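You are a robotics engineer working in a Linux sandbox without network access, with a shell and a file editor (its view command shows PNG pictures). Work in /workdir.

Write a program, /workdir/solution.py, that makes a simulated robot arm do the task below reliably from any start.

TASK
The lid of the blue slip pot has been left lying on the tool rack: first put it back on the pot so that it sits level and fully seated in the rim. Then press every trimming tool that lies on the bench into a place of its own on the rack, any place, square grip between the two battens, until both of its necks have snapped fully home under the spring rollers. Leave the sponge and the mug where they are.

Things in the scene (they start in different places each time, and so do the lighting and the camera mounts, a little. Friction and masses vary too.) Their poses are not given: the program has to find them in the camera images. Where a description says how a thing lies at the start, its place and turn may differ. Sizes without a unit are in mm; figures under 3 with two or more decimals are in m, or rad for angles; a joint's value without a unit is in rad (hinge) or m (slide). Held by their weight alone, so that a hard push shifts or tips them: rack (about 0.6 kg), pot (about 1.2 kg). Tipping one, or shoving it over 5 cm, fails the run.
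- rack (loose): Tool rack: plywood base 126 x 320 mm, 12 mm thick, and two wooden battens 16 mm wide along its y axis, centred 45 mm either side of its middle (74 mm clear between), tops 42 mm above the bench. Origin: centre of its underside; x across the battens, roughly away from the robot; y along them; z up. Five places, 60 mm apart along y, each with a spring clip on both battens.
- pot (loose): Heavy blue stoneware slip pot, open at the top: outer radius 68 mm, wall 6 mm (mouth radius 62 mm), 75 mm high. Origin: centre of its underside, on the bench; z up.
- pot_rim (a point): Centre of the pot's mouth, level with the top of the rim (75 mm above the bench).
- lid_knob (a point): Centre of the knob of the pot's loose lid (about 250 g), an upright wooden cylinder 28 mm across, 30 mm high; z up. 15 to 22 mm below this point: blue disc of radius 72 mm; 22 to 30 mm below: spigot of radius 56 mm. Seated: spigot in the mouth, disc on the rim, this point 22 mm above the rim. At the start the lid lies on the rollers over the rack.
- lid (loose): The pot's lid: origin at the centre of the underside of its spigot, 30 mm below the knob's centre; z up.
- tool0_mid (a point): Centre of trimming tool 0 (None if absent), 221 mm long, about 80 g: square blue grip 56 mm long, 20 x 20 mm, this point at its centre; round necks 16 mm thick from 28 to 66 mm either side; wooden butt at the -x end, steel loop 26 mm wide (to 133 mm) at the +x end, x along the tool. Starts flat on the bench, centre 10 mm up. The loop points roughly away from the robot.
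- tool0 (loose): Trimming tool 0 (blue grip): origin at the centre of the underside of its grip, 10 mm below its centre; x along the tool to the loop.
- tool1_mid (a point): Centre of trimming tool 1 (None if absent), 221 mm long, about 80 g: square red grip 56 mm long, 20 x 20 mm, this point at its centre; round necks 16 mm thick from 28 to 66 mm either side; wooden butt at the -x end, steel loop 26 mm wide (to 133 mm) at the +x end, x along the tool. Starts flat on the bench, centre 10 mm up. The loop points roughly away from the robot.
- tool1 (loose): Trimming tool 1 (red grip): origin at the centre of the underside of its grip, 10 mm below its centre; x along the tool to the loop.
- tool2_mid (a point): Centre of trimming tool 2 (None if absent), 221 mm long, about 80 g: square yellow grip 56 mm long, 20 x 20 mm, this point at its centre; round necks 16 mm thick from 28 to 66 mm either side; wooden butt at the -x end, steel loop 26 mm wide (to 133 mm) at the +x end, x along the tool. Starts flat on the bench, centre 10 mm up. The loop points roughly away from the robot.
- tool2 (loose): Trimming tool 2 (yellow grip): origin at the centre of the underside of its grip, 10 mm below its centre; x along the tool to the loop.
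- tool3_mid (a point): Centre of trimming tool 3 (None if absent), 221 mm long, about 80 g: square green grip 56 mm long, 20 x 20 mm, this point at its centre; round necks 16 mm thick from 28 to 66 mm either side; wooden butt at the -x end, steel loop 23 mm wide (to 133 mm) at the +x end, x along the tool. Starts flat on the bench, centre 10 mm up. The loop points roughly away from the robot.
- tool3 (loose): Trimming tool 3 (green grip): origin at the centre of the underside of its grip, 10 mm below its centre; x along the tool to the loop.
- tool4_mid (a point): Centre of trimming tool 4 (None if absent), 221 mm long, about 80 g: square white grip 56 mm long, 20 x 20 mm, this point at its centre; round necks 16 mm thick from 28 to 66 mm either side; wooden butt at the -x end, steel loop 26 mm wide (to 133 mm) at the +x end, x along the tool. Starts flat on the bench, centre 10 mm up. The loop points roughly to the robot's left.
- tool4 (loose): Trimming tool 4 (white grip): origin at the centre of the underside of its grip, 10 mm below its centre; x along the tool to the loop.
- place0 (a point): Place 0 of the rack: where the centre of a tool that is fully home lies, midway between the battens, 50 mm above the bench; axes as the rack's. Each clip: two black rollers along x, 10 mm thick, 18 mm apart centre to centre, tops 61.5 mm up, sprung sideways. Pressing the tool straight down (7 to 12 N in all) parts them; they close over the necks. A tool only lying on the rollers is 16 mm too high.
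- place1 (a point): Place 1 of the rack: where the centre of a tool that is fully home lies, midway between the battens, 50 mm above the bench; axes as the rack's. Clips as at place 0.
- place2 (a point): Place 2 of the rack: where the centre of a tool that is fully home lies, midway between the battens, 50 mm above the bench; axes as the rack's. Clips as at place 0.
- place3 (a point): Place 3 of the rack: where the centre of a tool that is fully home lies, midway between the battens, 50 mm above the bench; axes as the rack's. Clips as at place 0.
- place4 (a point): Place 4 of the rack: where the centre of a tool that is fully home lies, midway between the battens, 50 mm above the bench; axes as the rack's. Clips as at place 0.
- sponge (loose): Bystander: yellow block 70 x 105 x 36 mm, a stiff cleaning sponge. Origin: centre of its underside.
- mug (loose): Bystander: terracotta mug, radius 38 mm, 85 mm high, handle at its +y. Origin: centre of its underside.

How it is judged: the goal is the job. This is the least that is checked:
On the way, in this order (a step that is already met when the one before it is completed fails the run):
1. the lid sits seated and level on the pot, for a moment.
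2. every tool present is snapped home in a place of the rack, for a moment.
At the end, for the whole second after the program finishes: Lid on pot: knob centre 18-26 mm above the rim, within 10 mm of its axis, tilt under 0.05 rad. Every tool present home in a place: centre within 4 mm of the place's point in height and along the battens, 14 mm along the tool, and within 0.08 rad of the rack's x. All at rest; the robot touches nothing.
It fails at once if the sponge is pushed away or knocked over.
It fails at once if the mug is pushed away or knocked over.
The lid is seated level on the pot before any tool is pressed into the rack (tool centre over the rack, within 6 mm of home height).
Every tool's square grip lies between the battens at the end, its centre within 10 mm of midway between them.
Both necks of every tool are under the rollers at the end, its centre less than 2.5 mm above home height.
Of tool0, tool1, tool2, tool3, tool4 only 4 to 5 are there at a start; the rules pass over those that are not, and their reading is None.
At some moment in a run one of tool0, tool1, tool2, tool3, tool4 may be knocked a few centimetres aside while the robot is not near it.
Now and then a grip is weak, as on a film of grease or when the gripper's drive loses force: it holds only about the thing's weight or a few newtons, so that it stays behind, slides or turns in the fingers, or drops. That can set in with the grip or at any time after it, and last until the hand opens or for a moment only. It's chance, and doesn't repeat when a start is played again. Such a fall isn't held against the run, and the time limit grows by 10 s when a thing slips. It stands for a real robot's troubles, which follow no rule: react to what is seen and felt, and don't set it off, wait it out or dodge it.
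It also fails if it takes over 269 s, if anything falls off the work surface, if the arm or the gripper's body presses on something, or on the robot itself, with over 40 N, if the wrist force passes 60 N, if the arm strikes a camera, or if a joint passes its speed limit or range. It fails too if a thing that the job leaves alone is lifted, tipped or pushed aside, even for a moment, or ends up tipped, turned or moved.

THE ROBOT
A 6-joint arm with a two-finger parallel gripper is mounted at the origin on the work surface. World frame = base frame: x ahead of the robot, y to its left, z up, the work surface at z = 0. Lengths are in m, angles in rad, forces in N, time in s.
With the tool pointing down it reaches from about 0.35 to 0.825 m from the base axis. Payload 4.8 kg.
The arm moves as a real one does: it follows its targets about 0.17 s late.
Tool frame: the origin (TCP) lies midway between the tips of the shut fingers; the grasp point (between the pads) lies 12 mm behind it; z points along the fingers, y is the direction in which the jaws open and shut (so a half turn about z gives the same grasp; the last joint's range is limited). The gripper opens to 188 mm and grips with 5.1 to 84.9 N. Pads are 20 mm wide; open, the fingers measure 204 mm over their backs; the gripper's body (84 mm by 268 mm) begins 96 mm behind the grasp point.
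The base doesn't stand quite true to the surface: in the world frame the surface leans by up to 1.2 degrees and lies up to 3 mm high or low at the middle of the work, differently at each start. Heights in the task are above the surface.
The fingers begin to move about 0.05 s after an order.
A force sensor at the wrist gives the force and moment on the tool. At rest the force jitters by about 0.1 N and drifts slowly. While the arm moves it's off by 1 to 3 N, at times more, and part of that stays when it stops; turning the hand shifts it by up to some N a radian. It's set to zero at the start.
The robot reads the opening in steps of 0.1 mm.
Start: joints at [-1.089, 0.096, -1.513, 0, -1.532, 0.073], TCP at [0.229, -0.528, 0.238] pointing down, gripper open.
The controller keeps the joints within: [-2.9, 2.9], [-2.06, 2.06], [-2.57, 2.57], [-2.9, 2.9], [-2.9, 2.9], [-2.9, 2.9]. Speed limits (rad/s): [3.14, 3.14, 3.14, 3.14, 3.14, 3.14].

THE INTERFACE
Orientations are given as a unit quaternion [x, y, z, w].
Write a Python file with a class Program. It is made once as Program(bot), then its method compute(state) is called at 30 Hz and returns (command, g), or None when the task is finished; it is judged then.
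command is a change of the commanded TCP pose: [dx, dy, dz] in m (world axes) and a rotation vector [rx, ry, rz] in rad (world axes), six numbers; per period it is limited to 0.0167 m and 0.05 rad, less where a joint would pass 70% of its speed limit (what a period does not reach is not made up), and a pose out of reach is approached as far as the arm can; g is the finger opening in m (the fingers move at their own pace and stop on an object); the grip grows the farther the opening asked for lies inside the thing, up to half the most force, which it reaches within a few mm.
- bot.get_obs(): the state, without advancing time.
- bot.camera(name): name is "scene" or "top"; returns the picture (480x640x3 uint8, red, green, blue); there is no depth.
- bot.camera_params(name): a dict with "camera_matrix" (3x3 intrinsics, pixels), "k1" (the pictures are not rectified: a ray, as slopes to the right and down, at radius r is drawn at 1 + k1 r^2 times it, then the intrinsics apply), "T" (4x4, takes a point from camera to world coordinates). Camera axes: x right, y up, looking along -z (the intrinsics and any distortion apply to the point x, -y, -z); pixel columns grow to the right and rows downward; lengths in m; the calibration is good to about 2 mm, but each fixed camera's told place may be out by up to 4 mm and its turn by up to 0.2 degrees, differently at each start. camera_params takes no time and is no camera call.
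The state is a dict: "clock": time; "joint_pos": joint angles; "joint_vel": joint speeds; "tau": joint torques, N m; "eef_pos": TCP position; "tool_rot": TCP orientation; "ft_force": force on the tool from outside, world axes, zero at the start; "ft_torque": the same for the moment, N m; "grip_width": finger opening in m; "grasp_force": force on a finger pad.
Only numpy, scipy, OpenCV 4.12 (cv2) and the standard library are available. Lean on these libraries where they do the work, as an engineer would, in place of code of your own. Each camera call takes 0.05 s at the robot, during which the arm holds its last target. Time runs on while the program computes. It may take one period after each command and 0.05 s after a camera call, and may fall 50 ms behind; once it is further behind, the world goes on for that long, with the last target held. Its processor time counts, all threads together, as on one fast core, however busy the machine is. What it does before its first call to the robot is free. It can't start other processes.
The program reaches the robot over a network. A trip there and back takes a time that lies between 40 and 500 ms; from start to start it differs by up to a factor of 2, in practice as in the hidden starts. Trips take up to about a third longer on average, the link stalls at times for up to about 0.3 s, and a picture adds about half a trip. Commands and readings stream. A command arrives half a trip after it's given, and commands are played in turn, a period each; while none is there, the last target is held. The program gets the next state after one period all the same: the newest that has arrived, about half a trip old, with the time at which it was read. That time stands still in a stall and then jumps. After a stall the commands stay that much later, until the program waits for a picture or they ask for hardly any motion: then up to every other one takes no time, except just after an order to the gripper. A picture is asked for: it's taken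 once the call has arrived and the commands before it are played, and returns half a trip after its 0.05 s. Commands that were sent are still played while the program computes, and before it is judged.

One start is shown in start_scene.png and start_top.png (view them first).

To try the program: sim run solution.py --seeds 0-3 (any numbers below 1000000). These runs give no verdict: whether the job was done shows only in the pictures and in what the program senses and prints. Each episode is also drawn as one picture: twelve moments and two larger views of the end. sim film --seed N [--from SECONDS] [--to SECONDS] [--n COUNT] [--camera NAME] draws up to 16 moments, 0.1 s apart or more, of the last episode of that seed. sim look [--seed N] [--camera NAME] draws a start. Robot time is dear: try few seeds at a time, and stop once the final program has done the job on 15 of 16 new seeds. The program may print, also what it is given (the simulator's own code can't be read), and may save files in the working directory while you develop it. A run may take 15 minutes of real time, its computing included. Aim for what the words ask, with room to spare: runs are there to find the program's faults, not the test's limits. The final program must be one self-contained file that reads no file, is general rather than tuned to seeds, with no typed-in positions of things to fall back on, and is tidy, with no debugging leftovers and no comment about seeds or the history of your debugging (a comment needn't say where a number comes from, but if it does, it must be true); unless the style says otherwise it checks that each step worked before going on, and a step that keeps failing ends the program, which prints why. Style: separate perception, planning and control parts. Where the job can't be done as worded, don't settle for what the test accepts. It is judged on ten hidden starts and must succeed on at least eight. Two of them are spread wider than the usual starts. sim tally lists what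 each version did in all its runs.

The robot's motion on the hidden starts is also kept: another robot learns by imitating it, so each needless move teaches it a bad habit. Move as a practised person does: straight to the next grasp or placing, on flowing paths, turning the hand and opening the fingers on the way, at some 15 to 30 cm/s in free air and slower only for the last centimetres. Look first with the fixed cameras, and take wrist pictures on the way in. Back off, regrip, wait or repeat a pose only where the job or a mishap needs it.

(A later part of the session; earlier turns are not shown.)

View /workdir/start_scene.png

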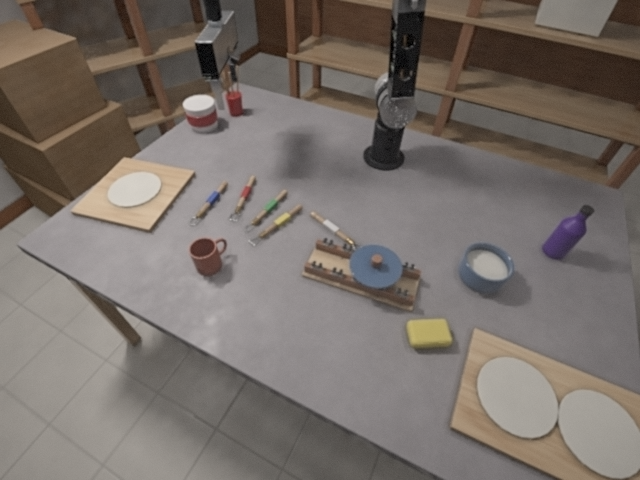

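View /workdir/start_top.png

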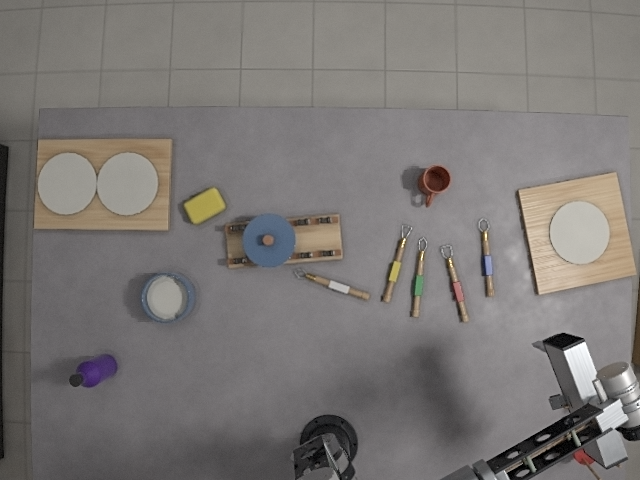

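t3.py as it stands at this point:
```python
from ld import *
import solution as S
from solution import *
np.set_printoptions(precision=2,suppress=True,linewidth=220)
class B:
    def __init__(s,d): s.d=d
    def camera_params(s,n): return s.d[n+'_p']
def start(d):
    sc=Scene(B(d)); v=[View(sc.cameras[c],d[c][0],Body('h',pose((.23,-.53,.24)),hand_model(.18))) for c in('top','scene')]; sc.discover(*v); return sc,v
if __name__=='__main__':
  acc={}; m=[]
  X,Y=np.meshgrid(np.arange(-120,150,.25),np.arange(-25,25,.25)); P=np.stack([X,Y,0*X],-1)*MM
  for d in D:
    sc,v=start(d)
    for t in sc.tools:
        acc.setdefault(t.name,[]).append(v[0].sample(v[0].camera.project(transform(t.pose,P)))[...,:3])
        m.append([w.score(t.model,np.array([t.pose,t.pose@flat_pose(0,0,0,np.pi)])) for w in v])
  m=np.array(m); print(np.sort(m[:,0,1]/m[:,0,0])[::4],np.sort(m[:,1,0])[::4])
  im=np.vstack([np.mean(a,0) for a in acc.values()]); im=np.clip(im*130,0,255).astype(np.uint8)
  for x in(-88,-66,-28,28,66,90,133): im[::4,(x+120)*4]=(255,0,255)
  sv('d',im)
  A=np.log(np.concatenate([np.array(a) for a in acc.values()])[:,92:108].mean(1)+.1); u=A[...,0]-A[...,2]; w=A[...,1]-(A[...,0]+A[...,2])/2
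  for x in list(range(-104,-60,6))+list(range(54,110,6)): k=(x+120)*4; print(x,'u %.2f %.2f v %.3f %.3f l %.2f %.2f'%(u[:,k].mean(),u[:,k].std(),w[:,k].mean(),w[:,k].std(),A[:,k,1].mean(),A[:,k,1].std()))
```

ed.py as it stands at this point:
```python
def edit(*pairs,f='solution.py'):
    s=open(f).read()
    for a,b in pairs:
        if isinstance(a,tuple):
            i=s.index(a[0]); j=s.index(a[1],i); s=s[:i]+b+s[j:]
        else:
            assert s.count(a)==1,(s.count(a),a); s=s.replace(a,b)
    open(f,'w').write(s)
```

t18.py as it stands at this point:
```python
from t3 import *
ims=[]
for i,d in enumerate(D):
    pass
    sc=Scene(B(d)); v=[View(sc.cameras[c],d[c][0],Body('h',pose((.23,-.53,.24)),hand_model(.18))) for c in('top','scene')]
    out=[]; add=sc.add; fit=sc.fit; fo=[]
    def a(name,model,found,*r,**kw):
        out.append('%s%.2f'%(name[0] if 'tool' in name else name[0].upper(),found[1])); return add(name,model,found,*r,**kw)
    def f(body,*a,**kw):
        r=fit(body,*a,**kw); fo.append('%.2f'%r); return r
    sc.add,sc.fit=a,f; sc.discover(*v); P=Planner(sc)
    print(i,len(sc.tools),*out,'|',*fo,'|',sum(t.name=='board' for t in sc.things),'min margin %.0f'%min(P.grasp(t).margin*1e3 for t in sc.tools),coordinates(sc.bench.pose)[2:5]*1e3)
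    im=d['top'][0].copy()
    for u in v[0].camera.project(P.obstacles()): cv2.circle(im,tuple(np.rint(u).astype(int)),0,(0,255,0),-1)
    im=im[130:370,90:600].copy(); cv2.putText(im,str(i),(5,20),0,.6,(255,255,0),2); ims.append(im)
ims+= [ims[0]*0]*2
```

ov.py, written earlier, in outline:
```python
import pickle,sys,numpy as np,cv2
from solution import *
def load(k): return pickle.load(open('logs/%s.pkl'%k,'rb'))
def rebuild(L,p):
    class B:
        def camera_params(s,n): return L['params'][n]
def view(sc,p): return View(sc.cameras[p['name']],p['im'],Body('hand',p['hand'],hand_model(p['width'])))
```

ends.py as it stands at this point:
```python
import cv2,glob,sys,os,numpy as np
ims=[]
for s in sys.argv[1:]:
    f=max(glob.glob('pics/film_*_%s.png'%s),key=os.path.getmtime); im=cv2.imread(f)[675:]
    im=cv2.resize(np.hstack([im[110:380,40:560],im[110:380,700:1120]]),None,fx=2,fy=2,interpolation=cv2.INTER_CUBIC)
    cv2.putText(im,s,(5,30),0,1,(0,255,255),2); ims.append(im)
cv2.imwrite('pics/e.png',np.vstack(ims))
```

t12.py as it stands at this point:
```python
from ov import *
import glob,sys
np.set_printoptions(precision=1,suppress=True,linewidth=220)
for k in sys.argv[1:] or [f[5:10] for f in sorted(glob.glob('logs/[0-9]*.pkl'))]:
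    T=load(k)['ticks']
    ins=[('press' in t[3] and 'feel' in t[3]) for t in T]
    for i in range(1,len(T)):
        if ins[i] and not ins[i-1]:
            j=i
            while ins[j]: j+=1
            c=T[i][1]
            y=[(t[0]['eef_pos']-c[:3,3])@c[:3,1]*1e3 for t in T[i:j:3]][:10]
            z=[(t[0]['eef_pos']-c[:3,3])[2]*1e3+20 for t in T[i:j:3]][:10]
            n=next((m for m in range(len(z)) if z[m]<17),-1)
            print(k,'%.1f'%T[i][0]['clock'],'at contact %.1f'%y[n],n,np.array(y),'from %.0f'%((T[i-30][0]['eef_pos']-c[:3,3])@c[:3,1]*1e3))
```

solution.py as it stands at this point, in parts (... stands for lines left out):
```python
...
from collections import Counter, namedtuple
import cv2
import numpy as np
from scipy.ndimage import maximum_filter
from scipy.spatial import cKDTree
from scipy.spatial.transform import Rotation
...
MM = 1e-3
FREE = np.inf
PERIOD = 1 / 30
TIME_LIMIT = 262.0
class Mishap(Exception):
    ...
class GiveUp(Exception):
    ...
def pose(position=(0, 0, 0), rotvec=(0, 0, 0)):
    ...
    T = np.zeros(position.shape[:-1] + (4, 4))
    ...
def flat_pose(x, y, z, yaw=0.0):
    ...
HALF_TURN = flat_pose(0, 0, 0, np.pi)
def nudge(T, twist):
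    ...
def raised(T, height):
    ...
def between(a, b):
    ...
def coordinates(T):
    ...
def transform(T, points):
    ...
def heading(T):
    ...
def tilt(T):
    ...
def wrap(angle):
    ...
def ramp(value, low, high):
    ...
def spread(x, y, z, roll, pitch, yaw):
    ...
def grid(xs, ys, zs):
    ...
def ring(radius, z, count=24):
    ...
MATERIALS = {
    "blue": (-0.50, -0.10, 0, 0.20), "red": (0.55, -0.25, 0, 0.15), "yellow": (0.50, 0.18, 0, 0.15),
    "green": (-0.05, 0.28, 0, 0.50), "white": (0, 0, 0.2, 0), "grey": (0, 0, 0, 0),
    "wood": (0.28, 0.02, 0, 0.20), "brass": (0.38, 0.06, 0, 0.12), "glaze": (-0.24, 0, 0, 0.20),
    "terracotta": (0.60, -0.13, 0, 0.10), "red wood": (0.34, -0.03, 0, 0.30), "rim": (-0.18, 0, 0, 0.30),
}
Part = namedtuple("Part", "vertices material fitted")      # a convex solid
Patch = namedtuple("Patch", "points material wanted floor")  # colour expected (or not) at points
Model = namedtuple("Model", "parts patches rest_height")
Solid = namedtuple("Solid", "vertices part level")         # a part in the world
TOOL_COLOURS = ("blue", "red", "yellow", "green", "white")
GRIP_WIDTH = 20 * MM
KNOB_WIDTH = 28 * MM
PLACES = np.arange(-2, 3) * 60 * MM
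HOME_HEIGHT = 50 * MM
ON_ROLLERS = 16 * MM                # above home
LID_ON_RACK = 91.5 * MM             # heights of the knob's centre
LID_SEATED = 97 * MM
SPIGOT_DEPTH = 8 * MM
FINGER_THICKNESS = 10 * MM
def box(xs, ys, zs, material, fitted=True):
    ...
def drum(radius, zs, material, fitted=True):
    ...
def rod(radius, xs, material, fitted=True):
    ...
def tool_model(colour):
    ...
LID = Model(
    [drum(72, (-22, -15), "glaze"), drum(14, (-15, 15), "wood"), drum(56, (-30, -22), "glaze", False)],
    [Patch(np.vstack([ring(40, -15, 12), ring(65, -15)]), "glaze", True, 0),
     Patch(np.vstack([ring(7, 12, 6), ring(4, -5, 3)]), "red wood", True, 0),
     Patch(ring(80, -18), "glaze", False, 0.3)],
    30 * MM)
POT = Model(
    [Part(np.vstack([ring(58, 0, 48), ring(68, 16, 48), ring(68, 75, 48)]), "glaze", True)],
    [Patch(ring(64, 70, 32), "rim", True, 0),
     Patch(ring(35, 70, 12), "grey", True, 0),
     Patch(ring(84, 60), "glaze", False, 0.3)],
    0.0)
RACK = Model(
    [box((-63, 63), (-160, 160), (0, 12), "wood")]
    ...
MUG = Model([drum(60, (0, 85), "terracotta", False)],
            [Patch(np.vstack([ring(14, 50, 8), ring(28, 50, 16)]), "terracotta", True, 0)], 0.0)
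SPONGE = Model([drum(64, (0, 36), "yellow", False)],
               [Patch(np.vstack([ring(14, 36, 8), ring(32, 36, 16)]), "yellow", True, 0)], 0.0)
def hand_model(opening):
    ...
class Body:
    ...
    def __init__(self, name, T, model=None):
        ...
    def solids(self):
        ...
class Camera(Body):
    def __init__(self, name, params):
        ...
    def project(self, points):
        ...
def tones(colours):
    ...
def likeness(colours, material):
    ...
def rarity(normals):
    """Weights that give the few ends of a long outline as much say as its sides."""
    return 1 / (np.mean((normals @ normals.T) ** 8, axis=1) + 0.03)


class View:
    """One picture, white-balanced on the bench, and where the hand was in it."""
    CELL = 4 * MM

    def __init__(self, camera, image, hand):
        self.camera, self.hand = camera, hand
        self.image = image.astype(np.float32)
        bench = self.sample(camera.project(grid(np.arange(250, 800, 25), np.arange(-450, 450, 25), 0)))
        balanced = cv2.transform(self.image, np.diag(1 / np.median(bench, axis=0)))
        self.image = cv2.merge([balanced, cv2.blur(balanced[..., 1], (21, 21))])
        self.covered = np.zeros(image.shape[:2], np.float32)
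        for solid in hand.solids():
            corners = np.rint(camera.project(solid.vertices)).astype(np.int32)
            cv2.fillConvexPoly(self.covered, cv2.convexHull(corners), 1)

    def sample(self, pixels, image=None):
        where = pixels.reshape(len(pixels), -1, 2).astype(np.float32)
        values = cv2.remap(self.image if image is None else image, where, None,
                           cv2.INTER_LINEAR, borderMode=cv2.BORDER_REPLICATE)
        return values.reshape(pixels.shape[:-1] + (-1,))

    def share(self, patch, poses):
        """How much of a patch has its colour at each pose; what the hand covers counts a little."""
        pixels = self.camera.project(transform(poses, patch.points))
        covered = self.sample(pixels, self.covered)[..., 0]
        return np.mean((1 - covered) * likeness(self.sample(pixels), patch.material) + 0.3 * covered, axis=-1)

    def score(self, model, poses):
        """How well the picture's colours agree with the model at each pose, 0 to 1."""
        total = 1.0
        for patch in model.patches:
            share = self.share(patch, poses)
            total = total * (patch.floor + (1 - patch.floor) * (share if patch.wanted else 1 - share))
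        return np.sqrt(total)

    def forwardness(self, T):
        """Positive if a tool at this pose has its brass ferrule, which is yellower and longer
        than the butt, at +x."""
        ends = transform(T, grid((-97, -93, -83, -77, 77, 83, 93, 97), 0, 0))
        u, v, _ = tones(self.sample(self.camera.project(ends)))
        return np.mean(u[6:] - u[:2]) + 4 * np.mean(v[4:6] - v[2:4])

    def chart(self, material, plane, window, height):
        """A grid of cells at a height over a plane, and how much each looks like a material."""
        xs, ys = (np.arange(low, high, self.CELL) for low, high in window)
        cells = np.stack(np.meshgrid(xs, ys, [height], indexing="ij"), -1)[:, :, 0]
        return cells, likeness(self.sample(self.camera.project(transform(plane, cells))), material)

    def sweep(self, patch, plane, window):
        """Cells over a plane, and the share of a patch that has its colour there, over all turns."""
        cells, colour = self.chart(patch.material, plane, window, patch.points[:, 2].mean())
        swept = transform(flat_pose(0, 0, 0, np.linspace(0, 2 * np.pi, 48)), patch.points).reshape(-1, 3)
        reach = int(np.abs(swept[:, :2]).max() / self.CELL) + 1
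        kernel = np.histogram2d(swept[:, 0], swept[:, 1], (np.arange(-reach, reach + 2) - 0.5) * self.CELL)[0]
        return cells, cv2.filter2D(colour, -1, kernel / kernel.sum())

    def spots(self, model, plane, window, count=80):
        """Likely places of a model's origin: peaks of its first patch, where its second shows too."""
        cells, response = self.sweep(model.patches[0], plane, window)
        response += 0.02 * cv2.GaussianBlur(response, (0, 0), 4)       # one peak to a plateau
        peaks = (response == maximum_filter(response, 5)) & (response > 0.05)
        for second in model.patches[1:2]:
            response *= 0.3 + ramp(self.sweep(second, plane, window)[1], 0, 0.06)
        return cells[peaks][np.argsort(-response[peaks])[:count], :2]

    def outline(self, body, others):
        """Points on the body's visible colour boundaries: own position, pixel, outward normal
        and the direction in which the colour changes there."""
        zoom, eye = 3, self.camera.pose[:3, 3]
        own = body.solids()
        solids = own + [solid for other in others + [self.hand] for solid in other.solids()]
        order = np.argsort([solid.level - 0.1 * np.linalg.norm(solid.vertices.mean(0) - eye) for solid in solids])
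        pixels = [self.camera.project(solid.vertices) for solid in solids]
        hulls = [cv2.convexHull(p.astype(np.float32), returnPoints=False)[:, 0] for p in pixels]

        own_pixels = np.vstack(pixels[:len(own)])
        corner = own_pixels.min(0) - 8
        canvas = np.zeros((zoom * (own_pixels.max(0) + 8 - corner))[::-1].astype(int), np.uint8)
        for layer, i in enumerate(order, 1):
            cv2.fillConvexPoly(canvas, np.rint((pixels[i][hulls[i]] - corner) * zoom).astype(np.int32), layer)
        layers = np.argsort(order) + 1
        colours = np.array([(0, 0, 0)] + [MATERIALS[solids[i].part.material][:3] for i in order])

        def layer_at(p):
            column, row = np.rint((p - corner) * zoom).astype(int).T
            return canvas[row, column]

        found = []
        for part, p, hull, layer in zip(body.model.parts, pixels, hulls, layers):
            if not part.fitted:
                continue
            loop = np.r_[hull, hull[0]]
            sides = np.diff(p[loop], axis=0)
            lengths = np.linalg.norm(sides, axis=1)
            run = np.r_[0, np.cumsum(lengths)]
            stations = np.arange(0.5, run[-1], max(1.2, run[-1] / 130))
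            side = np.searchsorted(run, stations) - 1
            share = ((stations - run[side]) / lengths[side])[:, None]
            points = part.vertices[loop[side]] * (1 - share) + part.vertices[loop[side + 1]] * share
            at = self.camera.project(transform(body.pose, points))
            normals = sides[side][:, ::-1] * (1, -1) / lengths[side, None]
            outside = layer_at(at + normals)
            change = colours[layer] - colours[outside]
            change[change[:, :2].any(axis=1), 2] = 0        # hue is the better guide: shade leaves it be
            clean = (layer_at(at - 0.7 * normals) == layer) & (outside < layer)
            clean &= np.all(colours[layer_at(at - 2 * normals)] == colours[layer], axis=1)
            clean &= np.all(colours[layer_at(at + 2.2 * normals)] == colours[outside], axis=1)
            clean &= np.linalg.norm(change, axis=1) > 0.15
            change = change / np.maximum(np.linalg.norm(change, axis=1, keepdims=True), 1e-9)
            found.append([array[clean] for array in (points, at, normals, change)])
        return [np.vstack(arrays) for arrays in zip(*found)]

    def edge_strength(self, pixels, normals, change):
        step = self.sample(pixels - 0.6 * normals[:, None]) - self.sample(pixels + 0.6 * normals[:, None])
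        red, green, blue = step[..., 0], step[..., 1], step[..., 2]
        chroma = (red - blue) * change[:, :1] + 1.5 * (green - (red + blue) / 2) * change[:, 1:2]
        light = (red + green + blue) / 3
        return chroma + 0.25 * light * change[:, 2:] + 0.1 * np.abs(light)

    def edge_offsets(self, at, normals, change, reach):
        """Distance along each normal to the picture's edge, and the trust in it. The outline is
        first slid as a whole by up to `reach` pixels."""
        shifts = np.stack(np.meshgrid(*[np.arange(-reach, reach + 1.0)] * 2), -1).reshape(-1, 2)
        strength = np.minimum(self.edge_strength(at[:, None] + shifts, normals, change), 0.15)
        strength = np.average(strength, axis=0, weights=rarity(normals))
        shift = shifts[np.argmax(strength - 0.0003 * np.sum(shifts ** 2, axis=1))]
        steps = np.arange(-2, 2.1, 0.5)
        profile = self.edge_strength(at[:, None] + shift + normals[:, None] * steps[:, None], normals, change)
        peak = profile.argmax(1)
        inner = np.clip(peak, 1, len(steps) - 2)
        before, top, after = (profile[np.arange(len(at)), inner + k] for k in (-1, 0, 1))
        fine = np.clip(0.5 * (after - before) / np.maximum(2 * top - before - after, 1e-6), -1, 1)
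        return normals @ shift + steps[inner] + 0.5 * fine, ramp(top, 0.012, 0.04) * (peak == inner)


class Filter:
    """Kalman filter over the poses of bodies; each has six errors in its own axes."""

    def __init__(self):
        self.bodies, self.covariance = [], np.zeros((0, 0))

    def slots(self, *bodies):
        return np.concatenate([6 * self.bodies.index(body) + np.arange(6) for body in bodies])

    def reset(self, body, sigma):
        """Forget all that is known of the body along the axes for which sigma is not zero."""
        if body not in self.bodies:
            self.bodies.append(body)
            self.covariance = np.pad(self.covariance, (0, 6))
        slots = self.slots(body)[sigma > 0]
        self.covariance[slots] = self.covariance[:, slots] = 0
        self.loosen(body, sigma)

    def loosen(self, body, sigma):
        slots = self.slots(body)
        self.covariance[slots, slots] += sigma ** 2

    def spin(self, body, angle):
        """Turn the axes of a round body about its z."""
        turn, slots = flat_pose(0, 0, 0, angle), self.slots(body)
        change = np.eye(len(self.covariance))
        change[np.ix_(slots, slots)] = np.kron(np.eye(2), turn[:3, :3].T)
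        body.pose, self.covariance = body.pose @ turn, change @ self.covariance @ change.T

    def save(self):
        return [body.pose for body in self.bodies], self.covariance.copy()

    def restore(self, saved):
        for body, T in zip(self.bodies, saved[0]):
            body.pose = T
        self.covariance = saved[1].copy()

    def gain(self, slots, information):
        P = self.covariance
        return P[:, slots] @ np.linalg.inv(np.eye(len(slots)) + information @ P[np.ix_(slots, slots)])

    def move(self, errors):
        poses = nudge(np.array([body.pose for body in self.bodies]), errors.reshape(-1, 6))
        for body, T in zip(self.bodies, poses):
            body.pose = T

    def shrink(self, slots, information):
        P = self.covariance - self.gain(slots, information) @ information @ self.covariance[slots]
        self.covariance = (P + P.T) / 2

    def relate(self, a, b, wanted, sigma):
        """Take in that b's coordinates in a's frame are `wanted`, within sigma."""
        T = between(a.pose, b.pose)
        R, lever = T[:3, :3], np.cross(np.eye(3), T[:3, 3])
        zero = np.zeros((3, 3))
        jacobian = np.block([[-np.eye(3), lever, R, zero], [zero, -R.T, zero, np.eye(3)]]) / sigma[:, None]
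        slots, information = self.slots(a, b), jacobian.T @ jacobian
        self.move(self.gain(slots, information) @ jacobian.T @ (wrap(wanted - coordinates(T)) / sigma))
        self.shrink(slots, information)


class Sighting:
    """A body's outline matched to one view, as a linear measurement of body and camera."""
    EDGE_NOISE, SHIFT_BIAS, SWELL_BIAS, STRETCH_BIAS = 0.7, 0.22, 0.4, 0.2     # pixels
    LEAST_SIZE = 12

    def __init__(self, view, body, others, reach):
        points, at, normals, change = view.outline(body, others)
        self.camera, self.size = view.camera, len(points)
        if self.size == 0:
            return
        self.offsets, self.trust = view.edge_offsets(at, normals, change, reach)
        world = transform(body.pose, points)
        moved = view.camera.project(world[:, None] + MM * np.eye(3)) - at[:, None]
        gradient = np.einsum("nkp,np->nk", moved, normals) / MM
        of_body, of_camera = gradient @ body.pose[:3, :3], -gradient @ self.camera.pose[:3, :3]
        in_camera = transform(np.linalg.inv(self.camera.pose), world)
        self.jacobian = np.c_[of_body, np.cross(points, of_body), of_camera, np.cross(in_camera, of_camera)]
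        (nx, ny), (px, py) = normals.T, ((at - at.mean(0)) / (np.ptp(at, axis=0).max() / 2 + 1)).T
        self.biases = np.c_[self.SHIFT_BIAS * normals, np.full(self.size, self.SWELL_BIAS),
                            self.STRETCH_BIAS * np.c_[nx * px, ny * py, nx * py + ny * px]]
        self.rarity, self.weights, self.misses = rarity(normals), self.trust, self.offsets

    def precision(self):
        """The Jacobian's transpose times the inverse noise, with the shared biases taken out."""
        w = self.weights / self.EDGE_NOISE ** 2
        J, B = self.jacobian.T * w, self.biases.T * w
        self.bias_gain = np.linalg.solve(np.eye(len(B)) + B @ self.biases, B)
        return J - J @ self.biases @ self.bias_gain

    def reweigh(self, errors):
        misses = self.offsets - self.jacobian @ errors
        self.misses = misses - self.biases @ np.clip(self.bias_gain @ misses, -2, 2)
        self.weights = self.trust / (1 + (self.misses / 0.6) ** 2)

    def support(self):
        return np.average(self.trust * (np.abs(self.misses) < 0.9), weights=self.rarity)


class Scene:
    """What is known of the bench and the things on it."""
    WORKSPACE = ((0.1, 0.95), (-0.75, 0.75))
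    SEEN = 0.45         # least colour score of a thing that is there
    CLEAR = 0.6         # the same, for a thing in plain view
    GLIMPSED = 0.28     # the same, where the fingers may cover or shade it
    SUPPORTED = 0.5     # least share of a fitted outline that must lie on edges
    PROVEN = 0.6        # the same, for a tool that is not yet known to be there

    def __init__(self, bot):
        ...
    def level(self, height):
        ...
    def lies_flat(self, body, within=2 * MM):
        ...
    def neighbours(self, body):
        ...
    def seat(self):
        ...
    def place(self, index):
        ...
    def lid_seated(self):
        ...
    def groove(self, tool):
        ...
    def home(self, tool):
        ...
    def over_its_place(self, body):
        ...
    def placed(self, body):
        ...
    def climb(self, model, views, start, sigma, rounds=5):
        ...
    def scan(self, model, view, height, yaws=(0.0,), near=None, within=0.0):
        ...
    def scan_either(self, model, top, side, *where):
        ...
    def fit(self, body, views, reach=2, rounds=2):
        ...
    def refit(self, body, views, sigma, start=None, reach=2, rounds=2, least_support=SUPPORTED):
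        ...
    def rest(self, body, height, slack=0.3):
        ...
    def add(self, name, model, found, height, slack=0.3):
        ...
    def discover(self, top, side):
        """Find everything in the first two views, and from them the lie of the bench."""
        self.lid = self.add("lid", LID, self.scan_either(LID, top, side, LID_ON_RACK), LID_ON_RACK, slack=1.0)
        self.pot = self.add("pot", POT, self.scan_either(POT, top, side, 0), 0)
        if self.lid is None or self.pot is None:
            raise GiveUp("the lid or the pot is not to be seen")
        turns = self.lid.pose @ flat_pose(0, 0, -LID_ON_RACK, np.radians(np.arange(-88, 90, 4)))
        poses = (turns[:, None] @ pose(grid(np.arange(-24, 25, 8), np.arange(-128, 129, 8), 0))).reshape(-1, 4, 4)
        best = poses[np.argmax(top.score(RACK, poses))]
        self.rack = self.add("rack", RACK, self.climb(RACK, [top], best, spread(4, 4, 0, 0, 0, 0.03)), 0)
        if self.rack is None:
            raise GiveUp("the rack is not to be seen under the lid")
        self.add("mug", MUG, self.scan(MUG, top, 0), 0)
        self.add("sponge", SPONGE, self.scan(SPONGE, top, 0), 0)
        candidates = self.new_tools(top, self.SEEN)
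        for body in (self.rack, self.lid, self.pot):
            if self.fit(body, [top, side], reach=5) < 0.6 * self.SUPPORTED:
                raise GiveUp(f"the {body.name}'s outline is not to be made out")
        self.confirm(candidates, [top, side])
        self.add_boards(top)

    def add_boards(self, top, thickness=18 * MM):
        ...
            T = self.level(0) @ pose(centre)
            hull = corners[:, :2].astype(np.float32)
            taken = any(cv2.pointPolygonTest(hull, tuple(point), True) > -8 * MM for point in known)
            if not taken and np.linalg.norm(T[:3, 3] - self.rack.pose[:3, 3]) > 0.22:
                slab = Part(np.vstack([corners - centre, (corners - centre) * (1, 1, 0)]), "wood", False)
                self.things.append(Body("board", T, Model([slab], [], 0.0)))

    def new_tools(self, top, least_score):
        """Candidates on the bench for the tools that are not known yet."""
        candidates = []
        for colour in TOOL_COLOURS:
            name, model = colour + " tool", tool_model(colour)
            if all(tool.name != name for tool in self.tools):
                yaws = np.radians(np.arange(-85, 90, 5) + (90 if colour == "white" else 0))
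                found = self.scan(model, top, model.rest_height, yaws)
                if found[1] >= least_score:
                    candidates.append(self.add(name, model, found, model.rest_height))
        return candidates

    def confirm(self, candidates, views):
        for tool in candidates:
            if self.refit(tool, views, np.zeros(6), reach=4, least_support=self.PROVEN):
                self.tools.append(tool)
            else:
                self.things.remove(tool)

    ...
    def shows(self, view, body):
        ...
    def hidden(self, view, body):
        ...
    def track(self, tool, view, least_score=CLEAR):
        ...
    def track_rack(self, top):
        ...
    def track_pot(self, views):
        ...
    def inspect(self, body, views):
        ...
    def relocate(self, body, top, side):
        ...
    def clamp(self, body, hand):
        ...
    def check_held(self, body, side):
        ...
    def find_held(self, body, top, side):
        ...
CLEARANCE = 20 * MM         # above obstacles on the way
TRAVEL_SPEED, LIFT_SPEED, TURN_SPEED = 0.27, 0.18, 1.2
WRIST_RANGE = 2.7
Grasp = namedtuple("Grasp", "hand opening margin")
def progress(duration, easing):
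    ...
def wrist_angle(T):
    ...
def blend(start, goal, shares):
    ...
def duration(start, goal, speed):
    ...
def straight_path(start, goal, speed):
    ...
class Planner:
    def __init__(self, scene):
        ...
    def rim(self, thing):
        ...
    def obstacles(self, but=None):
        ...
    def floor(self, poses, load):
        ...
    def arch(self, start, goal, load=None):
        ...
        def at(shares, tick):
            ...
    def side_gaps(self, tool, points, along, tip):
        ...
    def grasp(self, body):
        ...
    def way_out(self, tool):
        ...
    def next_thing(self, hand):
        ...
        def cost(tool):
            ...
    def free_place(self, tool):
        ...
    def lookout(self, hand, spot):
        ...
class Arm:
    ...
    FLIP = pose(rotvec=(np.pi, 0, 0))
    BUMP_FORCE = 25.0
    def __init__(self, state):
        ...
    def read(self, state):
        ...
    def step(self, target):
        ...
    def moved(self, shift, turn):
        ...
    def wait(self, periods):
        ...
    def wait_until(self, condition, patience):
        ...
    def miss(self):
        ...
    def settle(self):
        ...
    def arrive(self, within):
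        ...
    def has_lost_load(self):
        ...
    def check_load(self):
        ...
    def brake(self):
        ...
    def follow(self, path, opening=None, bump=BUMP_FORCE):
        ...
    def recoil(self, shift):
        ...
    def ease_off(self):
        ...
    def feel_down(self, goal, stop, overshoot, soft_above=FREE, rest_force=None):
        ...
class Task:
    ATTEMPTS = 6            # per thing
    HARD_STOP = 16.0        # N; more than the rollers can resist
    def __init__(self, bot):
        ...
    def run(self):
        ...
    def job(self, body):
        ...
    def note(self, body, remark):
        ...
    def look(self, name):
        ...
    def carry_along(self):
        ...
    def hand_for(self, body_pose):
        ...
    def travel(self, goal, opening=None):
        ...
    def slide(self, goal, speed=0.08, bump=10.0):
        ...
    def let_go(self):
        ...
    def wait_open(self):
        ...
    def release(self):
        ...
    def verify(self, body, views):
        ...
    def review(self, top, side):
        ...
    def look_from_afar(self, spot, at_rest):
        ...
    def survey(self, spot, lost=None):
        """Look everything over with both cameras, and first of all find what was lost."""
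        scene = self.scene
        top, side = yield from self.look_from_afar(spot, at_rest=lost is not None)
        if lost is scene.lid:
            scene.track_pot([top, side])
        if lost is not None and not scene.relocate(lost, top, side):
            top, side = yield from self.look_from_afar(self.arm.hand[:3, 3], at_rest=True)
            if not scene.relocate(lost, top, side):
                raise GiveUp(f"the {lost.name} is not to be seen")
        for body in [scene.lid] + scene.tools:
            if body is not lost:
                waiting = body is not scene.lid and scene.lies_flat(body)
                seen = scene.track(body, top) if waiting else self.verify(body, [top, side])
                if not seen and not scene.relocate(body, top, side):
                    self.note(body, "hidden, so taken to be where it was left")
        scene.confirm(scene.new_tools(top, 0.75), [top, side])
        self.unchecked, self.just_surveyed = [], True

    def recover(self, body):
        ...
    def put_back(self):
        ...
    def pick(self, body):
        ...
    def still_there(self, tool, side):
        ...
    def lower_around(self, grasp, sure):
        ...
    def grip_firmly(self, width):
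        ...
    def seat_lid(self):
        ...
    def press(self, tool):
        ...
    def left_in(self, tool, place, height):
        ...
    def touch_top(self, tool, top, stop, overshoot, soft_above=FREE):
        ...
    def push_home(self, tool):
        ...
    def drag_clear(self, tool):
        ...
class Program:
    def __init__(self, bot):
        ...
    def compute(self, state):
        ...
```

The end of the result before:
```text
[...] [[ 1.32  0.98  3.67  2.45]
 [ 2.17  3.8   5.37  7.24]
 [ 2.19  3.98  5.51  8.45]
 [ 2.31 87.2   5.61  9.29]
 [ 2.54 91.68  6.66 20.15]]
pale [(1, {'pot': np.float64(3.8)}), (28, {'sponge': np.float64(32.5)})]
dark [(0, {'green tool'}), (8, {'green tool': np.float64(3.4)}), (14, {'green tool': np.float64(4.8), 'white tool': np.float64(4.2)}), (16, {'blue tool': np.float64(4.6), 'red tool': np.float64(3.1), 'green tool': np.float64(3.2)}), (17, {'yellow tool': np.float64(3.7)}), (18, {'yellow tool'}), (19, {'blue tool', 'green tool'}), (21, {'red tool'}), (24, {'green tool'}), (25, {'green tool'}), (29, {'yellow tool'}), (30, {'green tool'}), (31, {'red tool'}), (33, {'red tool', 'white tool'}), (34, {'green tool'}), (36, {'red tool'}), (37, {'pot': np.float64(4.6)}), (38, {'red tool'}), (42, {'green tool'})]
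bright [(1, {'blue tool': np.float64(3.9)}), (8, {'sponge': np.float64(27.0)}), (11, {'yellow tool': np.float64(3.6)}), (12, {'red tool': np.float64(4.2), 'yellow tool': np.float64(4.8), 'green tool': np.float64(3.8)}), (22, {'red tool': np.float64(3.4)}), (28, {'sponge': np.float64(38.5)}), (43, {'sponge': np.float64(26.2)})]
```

```bash
cd /workdir && cat > t20.py <<'EOF'
from t3 import *
np.random.seed(0)
def run(d,f):
    sc=Scene(B(d)); v=[View(sc.cameras[c],f(d[c][0]),Body('h',pose((.23,-.53,.24)),hand_model(.18))) for c in('top','scene')]
    R={}; add=sc.add; fit=sc.fit
    def a(name,model,found,*r,**kw): R[name]=[found[1],0]; return add(name,model,found,*r,**kw)
    def g(body,*a,**kw): r=fit(body,*a,**kw); R[body.name][1]=r; return r
    sc.add,sc.fit=a,g; sc.discover(*v); return sc,R
base=[run(d,lambda x:x)[0] for d in D]
print('bench level',np.sort([np.median(d['top'][0][200:400,200:500]) for d in D])[[0,1,22,-1]])
for n,f in dict(same=lambda x:x,dark=lambda x:np.clip(x*.5+np.random.normal(0,1.5,x.shape),0,255).astype(np.uint8),bright=lambda x:np.clip(x*1.4,0,255).astype(np.uint8)).items():
    T,G,wrong=[],[],0
    for b,d in zip(base,D):
        sc,R=run(d,f); real=[t.name for t in b.tools]; wrong+=set(real)!=set(t.name for t in sc.tools)
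        for k,r in R.items():
            if 'tool' in k: (T if k in real else G).append(r)
    T,G=np.array(T),np.array(G); print(n,wrong,'true',T[np.argsort(T.sum(1))[:8]].tolist().__repr__()[:0],*T[np.argsort(T.sum(1))[:8]],'ghost',*G[np.argsort(-G.sum(1))[:4]])
EOF
python3 t20.py
```

```text
bench level [108. 109. 127. 144.]
same 0 true  [0.84 0.85] [0.88 0.83] [0.88 0.85] [0.96 0.82] [1.   0.78] [1.   0.79] [0.95 0.85] [0.92 0.88] ghost [0.59 0.42] [0.48 0.27] [0.58 0.17] [0.5  0.21]
dark 8 true  [0.88 0.56] [0.83 0.68] [0.94 0.59] [0.94 0.59] [0.89 0.64] [0.95 0.59] [0.85 0.69] [0.96 0.59] ghost [0.61 0.46] [0.47 0.59] [0.6  0.38] [0.59 0.36]
bright 0 true  [0.92 0.63] [0.82 0.77] [0.94 0.65] [0.99 0.63] [0.88 0.75] [0.84 0.8 ] [0.95 0.69] [0.96 0.69] ghost [0.58 0.4 ] [0.47 0.37] [0.57 0.23] [0.49 0.28]
```

```bash
cd /workdir && cat > e15.py <<'EOF'
from ed import edit
edit(
("    PROVEN = 0.6        # the same, for a tool that is not yet known to be there\n","    PROVEN = 1.3        # least sum of score and share for a tool that is not yet known to be there\n"),
("self.new_tools(top, self.SEEN)","self.new_tools(top)"),
("scene.new_tools(top, 0.75)","scene.new_tools(top)"),
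("def new_tools(self, top, least_score):","def new_tools(self, top):"),
("Candidates on the bench for the tools that are not known yet.","Candidates on the bench for the tools that are not known yet, with their scores."),
("""                if found[1] >= least_score:
                    candidates.append(self.add(name, model, found, model.rest_height))
""","""                if found[1] >= self.CLEAR:
                    candidates.append((self.add(name, model, found, model.rest_height), found[1]))
"""),
("        for tool in candidates:\n","        for tool, score in candidates:\n"),
("least_support=self.PROVEN):","least_support=self.PROVEN - score):"),
)
EOF
python3 e15.py; python3 t20.py | cut -c1-60; python3 t18.py | cut -d' ' -f2 | tr -d '\n'; echo; awk 'length>120{print FNR}' solution.py
python3 - <<'EOF'
from ov import *
import glob
for f in sorted(glob.glob('logs/[0-9]*.pkl')):
    L=load(f[5:10]); P=L['pics']
    sc=rebuild(L,P[-1]); n=len(sc.tools); v=[view(sc,P[-2]),view(sc,P[-1])]; sc.confirm(sc.new_tools(v[0]),v); out=[n,len(sc.tools)]
    for t in [float(e.split()[0]) for e in L['ev'] if 'relocate lid' in e][:2]:
        i=min(range(len(P)),key=lambda i:abs(P[i]['t']-t)); sc=rebuild(L,P[i-1]); r=sc.relocate(sc.lid,view(sc,P[i-1]),view(sc,P[i]))
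        T=between(sc.seat(),sc.lid.pose); out.append((r,np.round(T[:3,3]*1e3).tolist(),bool(sc.lid_seated())))
    print(f,out)
EOF
md5sum solution.py; sim run solution.py --seeds 130-133 | grep -v drawn; python3 ends.py 130 131 132 133
```

View /workdir/pics/e.png

```text
bench level [108. 109. 127. 144.]
44444554454445555555544555444545554445544445
logs/06117.pkl [4, 4, (True, [14.0, -121.0, -47.0], False)]
logs/20728.pkl [4, 4, (True, [2.0, 1.0, 5.0], True), (True, [0.0, 0.0, 5.0], True)]
logs/21021.pkl [4, 4, (True, [16.0, -13.0, 7.0], False), (True, [1.0, 13.0, 3.0], False)]
logs/21594.pkl [4, 4]
logs/27035.pkl [5, 5]
logs/41392.pkl [5, 5]
logs/45333.pkl [4, 4]
logs/51515.pkl [4, 4, (True, [21.0, -44.0, 8.0], False), (True, [2.0, 7.0, 4.0], False)]
logs/53349.pkl [4, 4, (True, [13.0, -3.0, 6.0], False), (True, [5.0, 8.0, 6.0], False)]
logs/56614.pkl [4, 5, (True, [124.0, -85.0, -67.0], False), (True, [3.0, 7.0, 8.0], False)]
logs/68528.pkl [4, 4, (True, [0.0, -2.0, 2.0], True)]
logs/90947.pkl [5, 5]
logs/91954.pkl [4, 4]
logs/96302.pkl [4, 4, (True, [48.0, -159.0, -67.0], False)]
02893fad8800837ff414e62dba837bf9  solution.py
seed 130: ran (45.25 s, 1.01 s of it while the program computed)
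  peaks (forces smoothed over 0.04 s; joint_speed as a share of its limit): {'wrist_N': 19.25, 'joint_speed': 0.5}
  printed:
    Done: the lid is on the pot and 4 tools are in the rack.
seed 131: ran (52.9 s, 0.98 s of it while the program computed)
  peaks (forces smoothed over 0.04 s; joint_speed as a share of its limit): {'wrist_N': 26.9, 'joint_speed': 0.52}
  printed:
    20.7 s, yellow tool: it slipped out of the fingers
    Done: the lid is on the pot and 5 tools are in the rack.
seed 132: ran (48.46 s, 0.88 s of it while the program computed)
  peaks (forces smoothed over 0.04 s; joint_speed as a share of its limit): {'wrist_N': 22.28, 'joint_speed': 0.54}
  printed:
    Done: the lid is on the pot and 4 tools are in the rack.
seed 133: ran (47.88 s, 0.88 s of it while the program computed)
  peaks (forces smoothed over 0.04 s; joint_speed as a share of its limit): {'wrist_N': 19.06, 'joint_speed': 0.56}
  printed:
    Done: the lid is on the pot and 4 tools are in the rack.
4 run
Traceback (most recent call last):
  File "/workdir/t20.py", line 17, in <module>
    T,G=np.array(T),np.array(G); print(n,wrong,'true',T[np.argsort(T.sum(1))[:8]].tolist().__repr__()[:0],*T[np.argsort(T.sum(1))[:8]],'ghost',*G[np.argsort(-G.sum(1))[:4]])
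                                                                                                                                                              ~~~~~^^^
numpy.exceptions.AxisError: axis 1 is out of bounds for array of dimension 1
```

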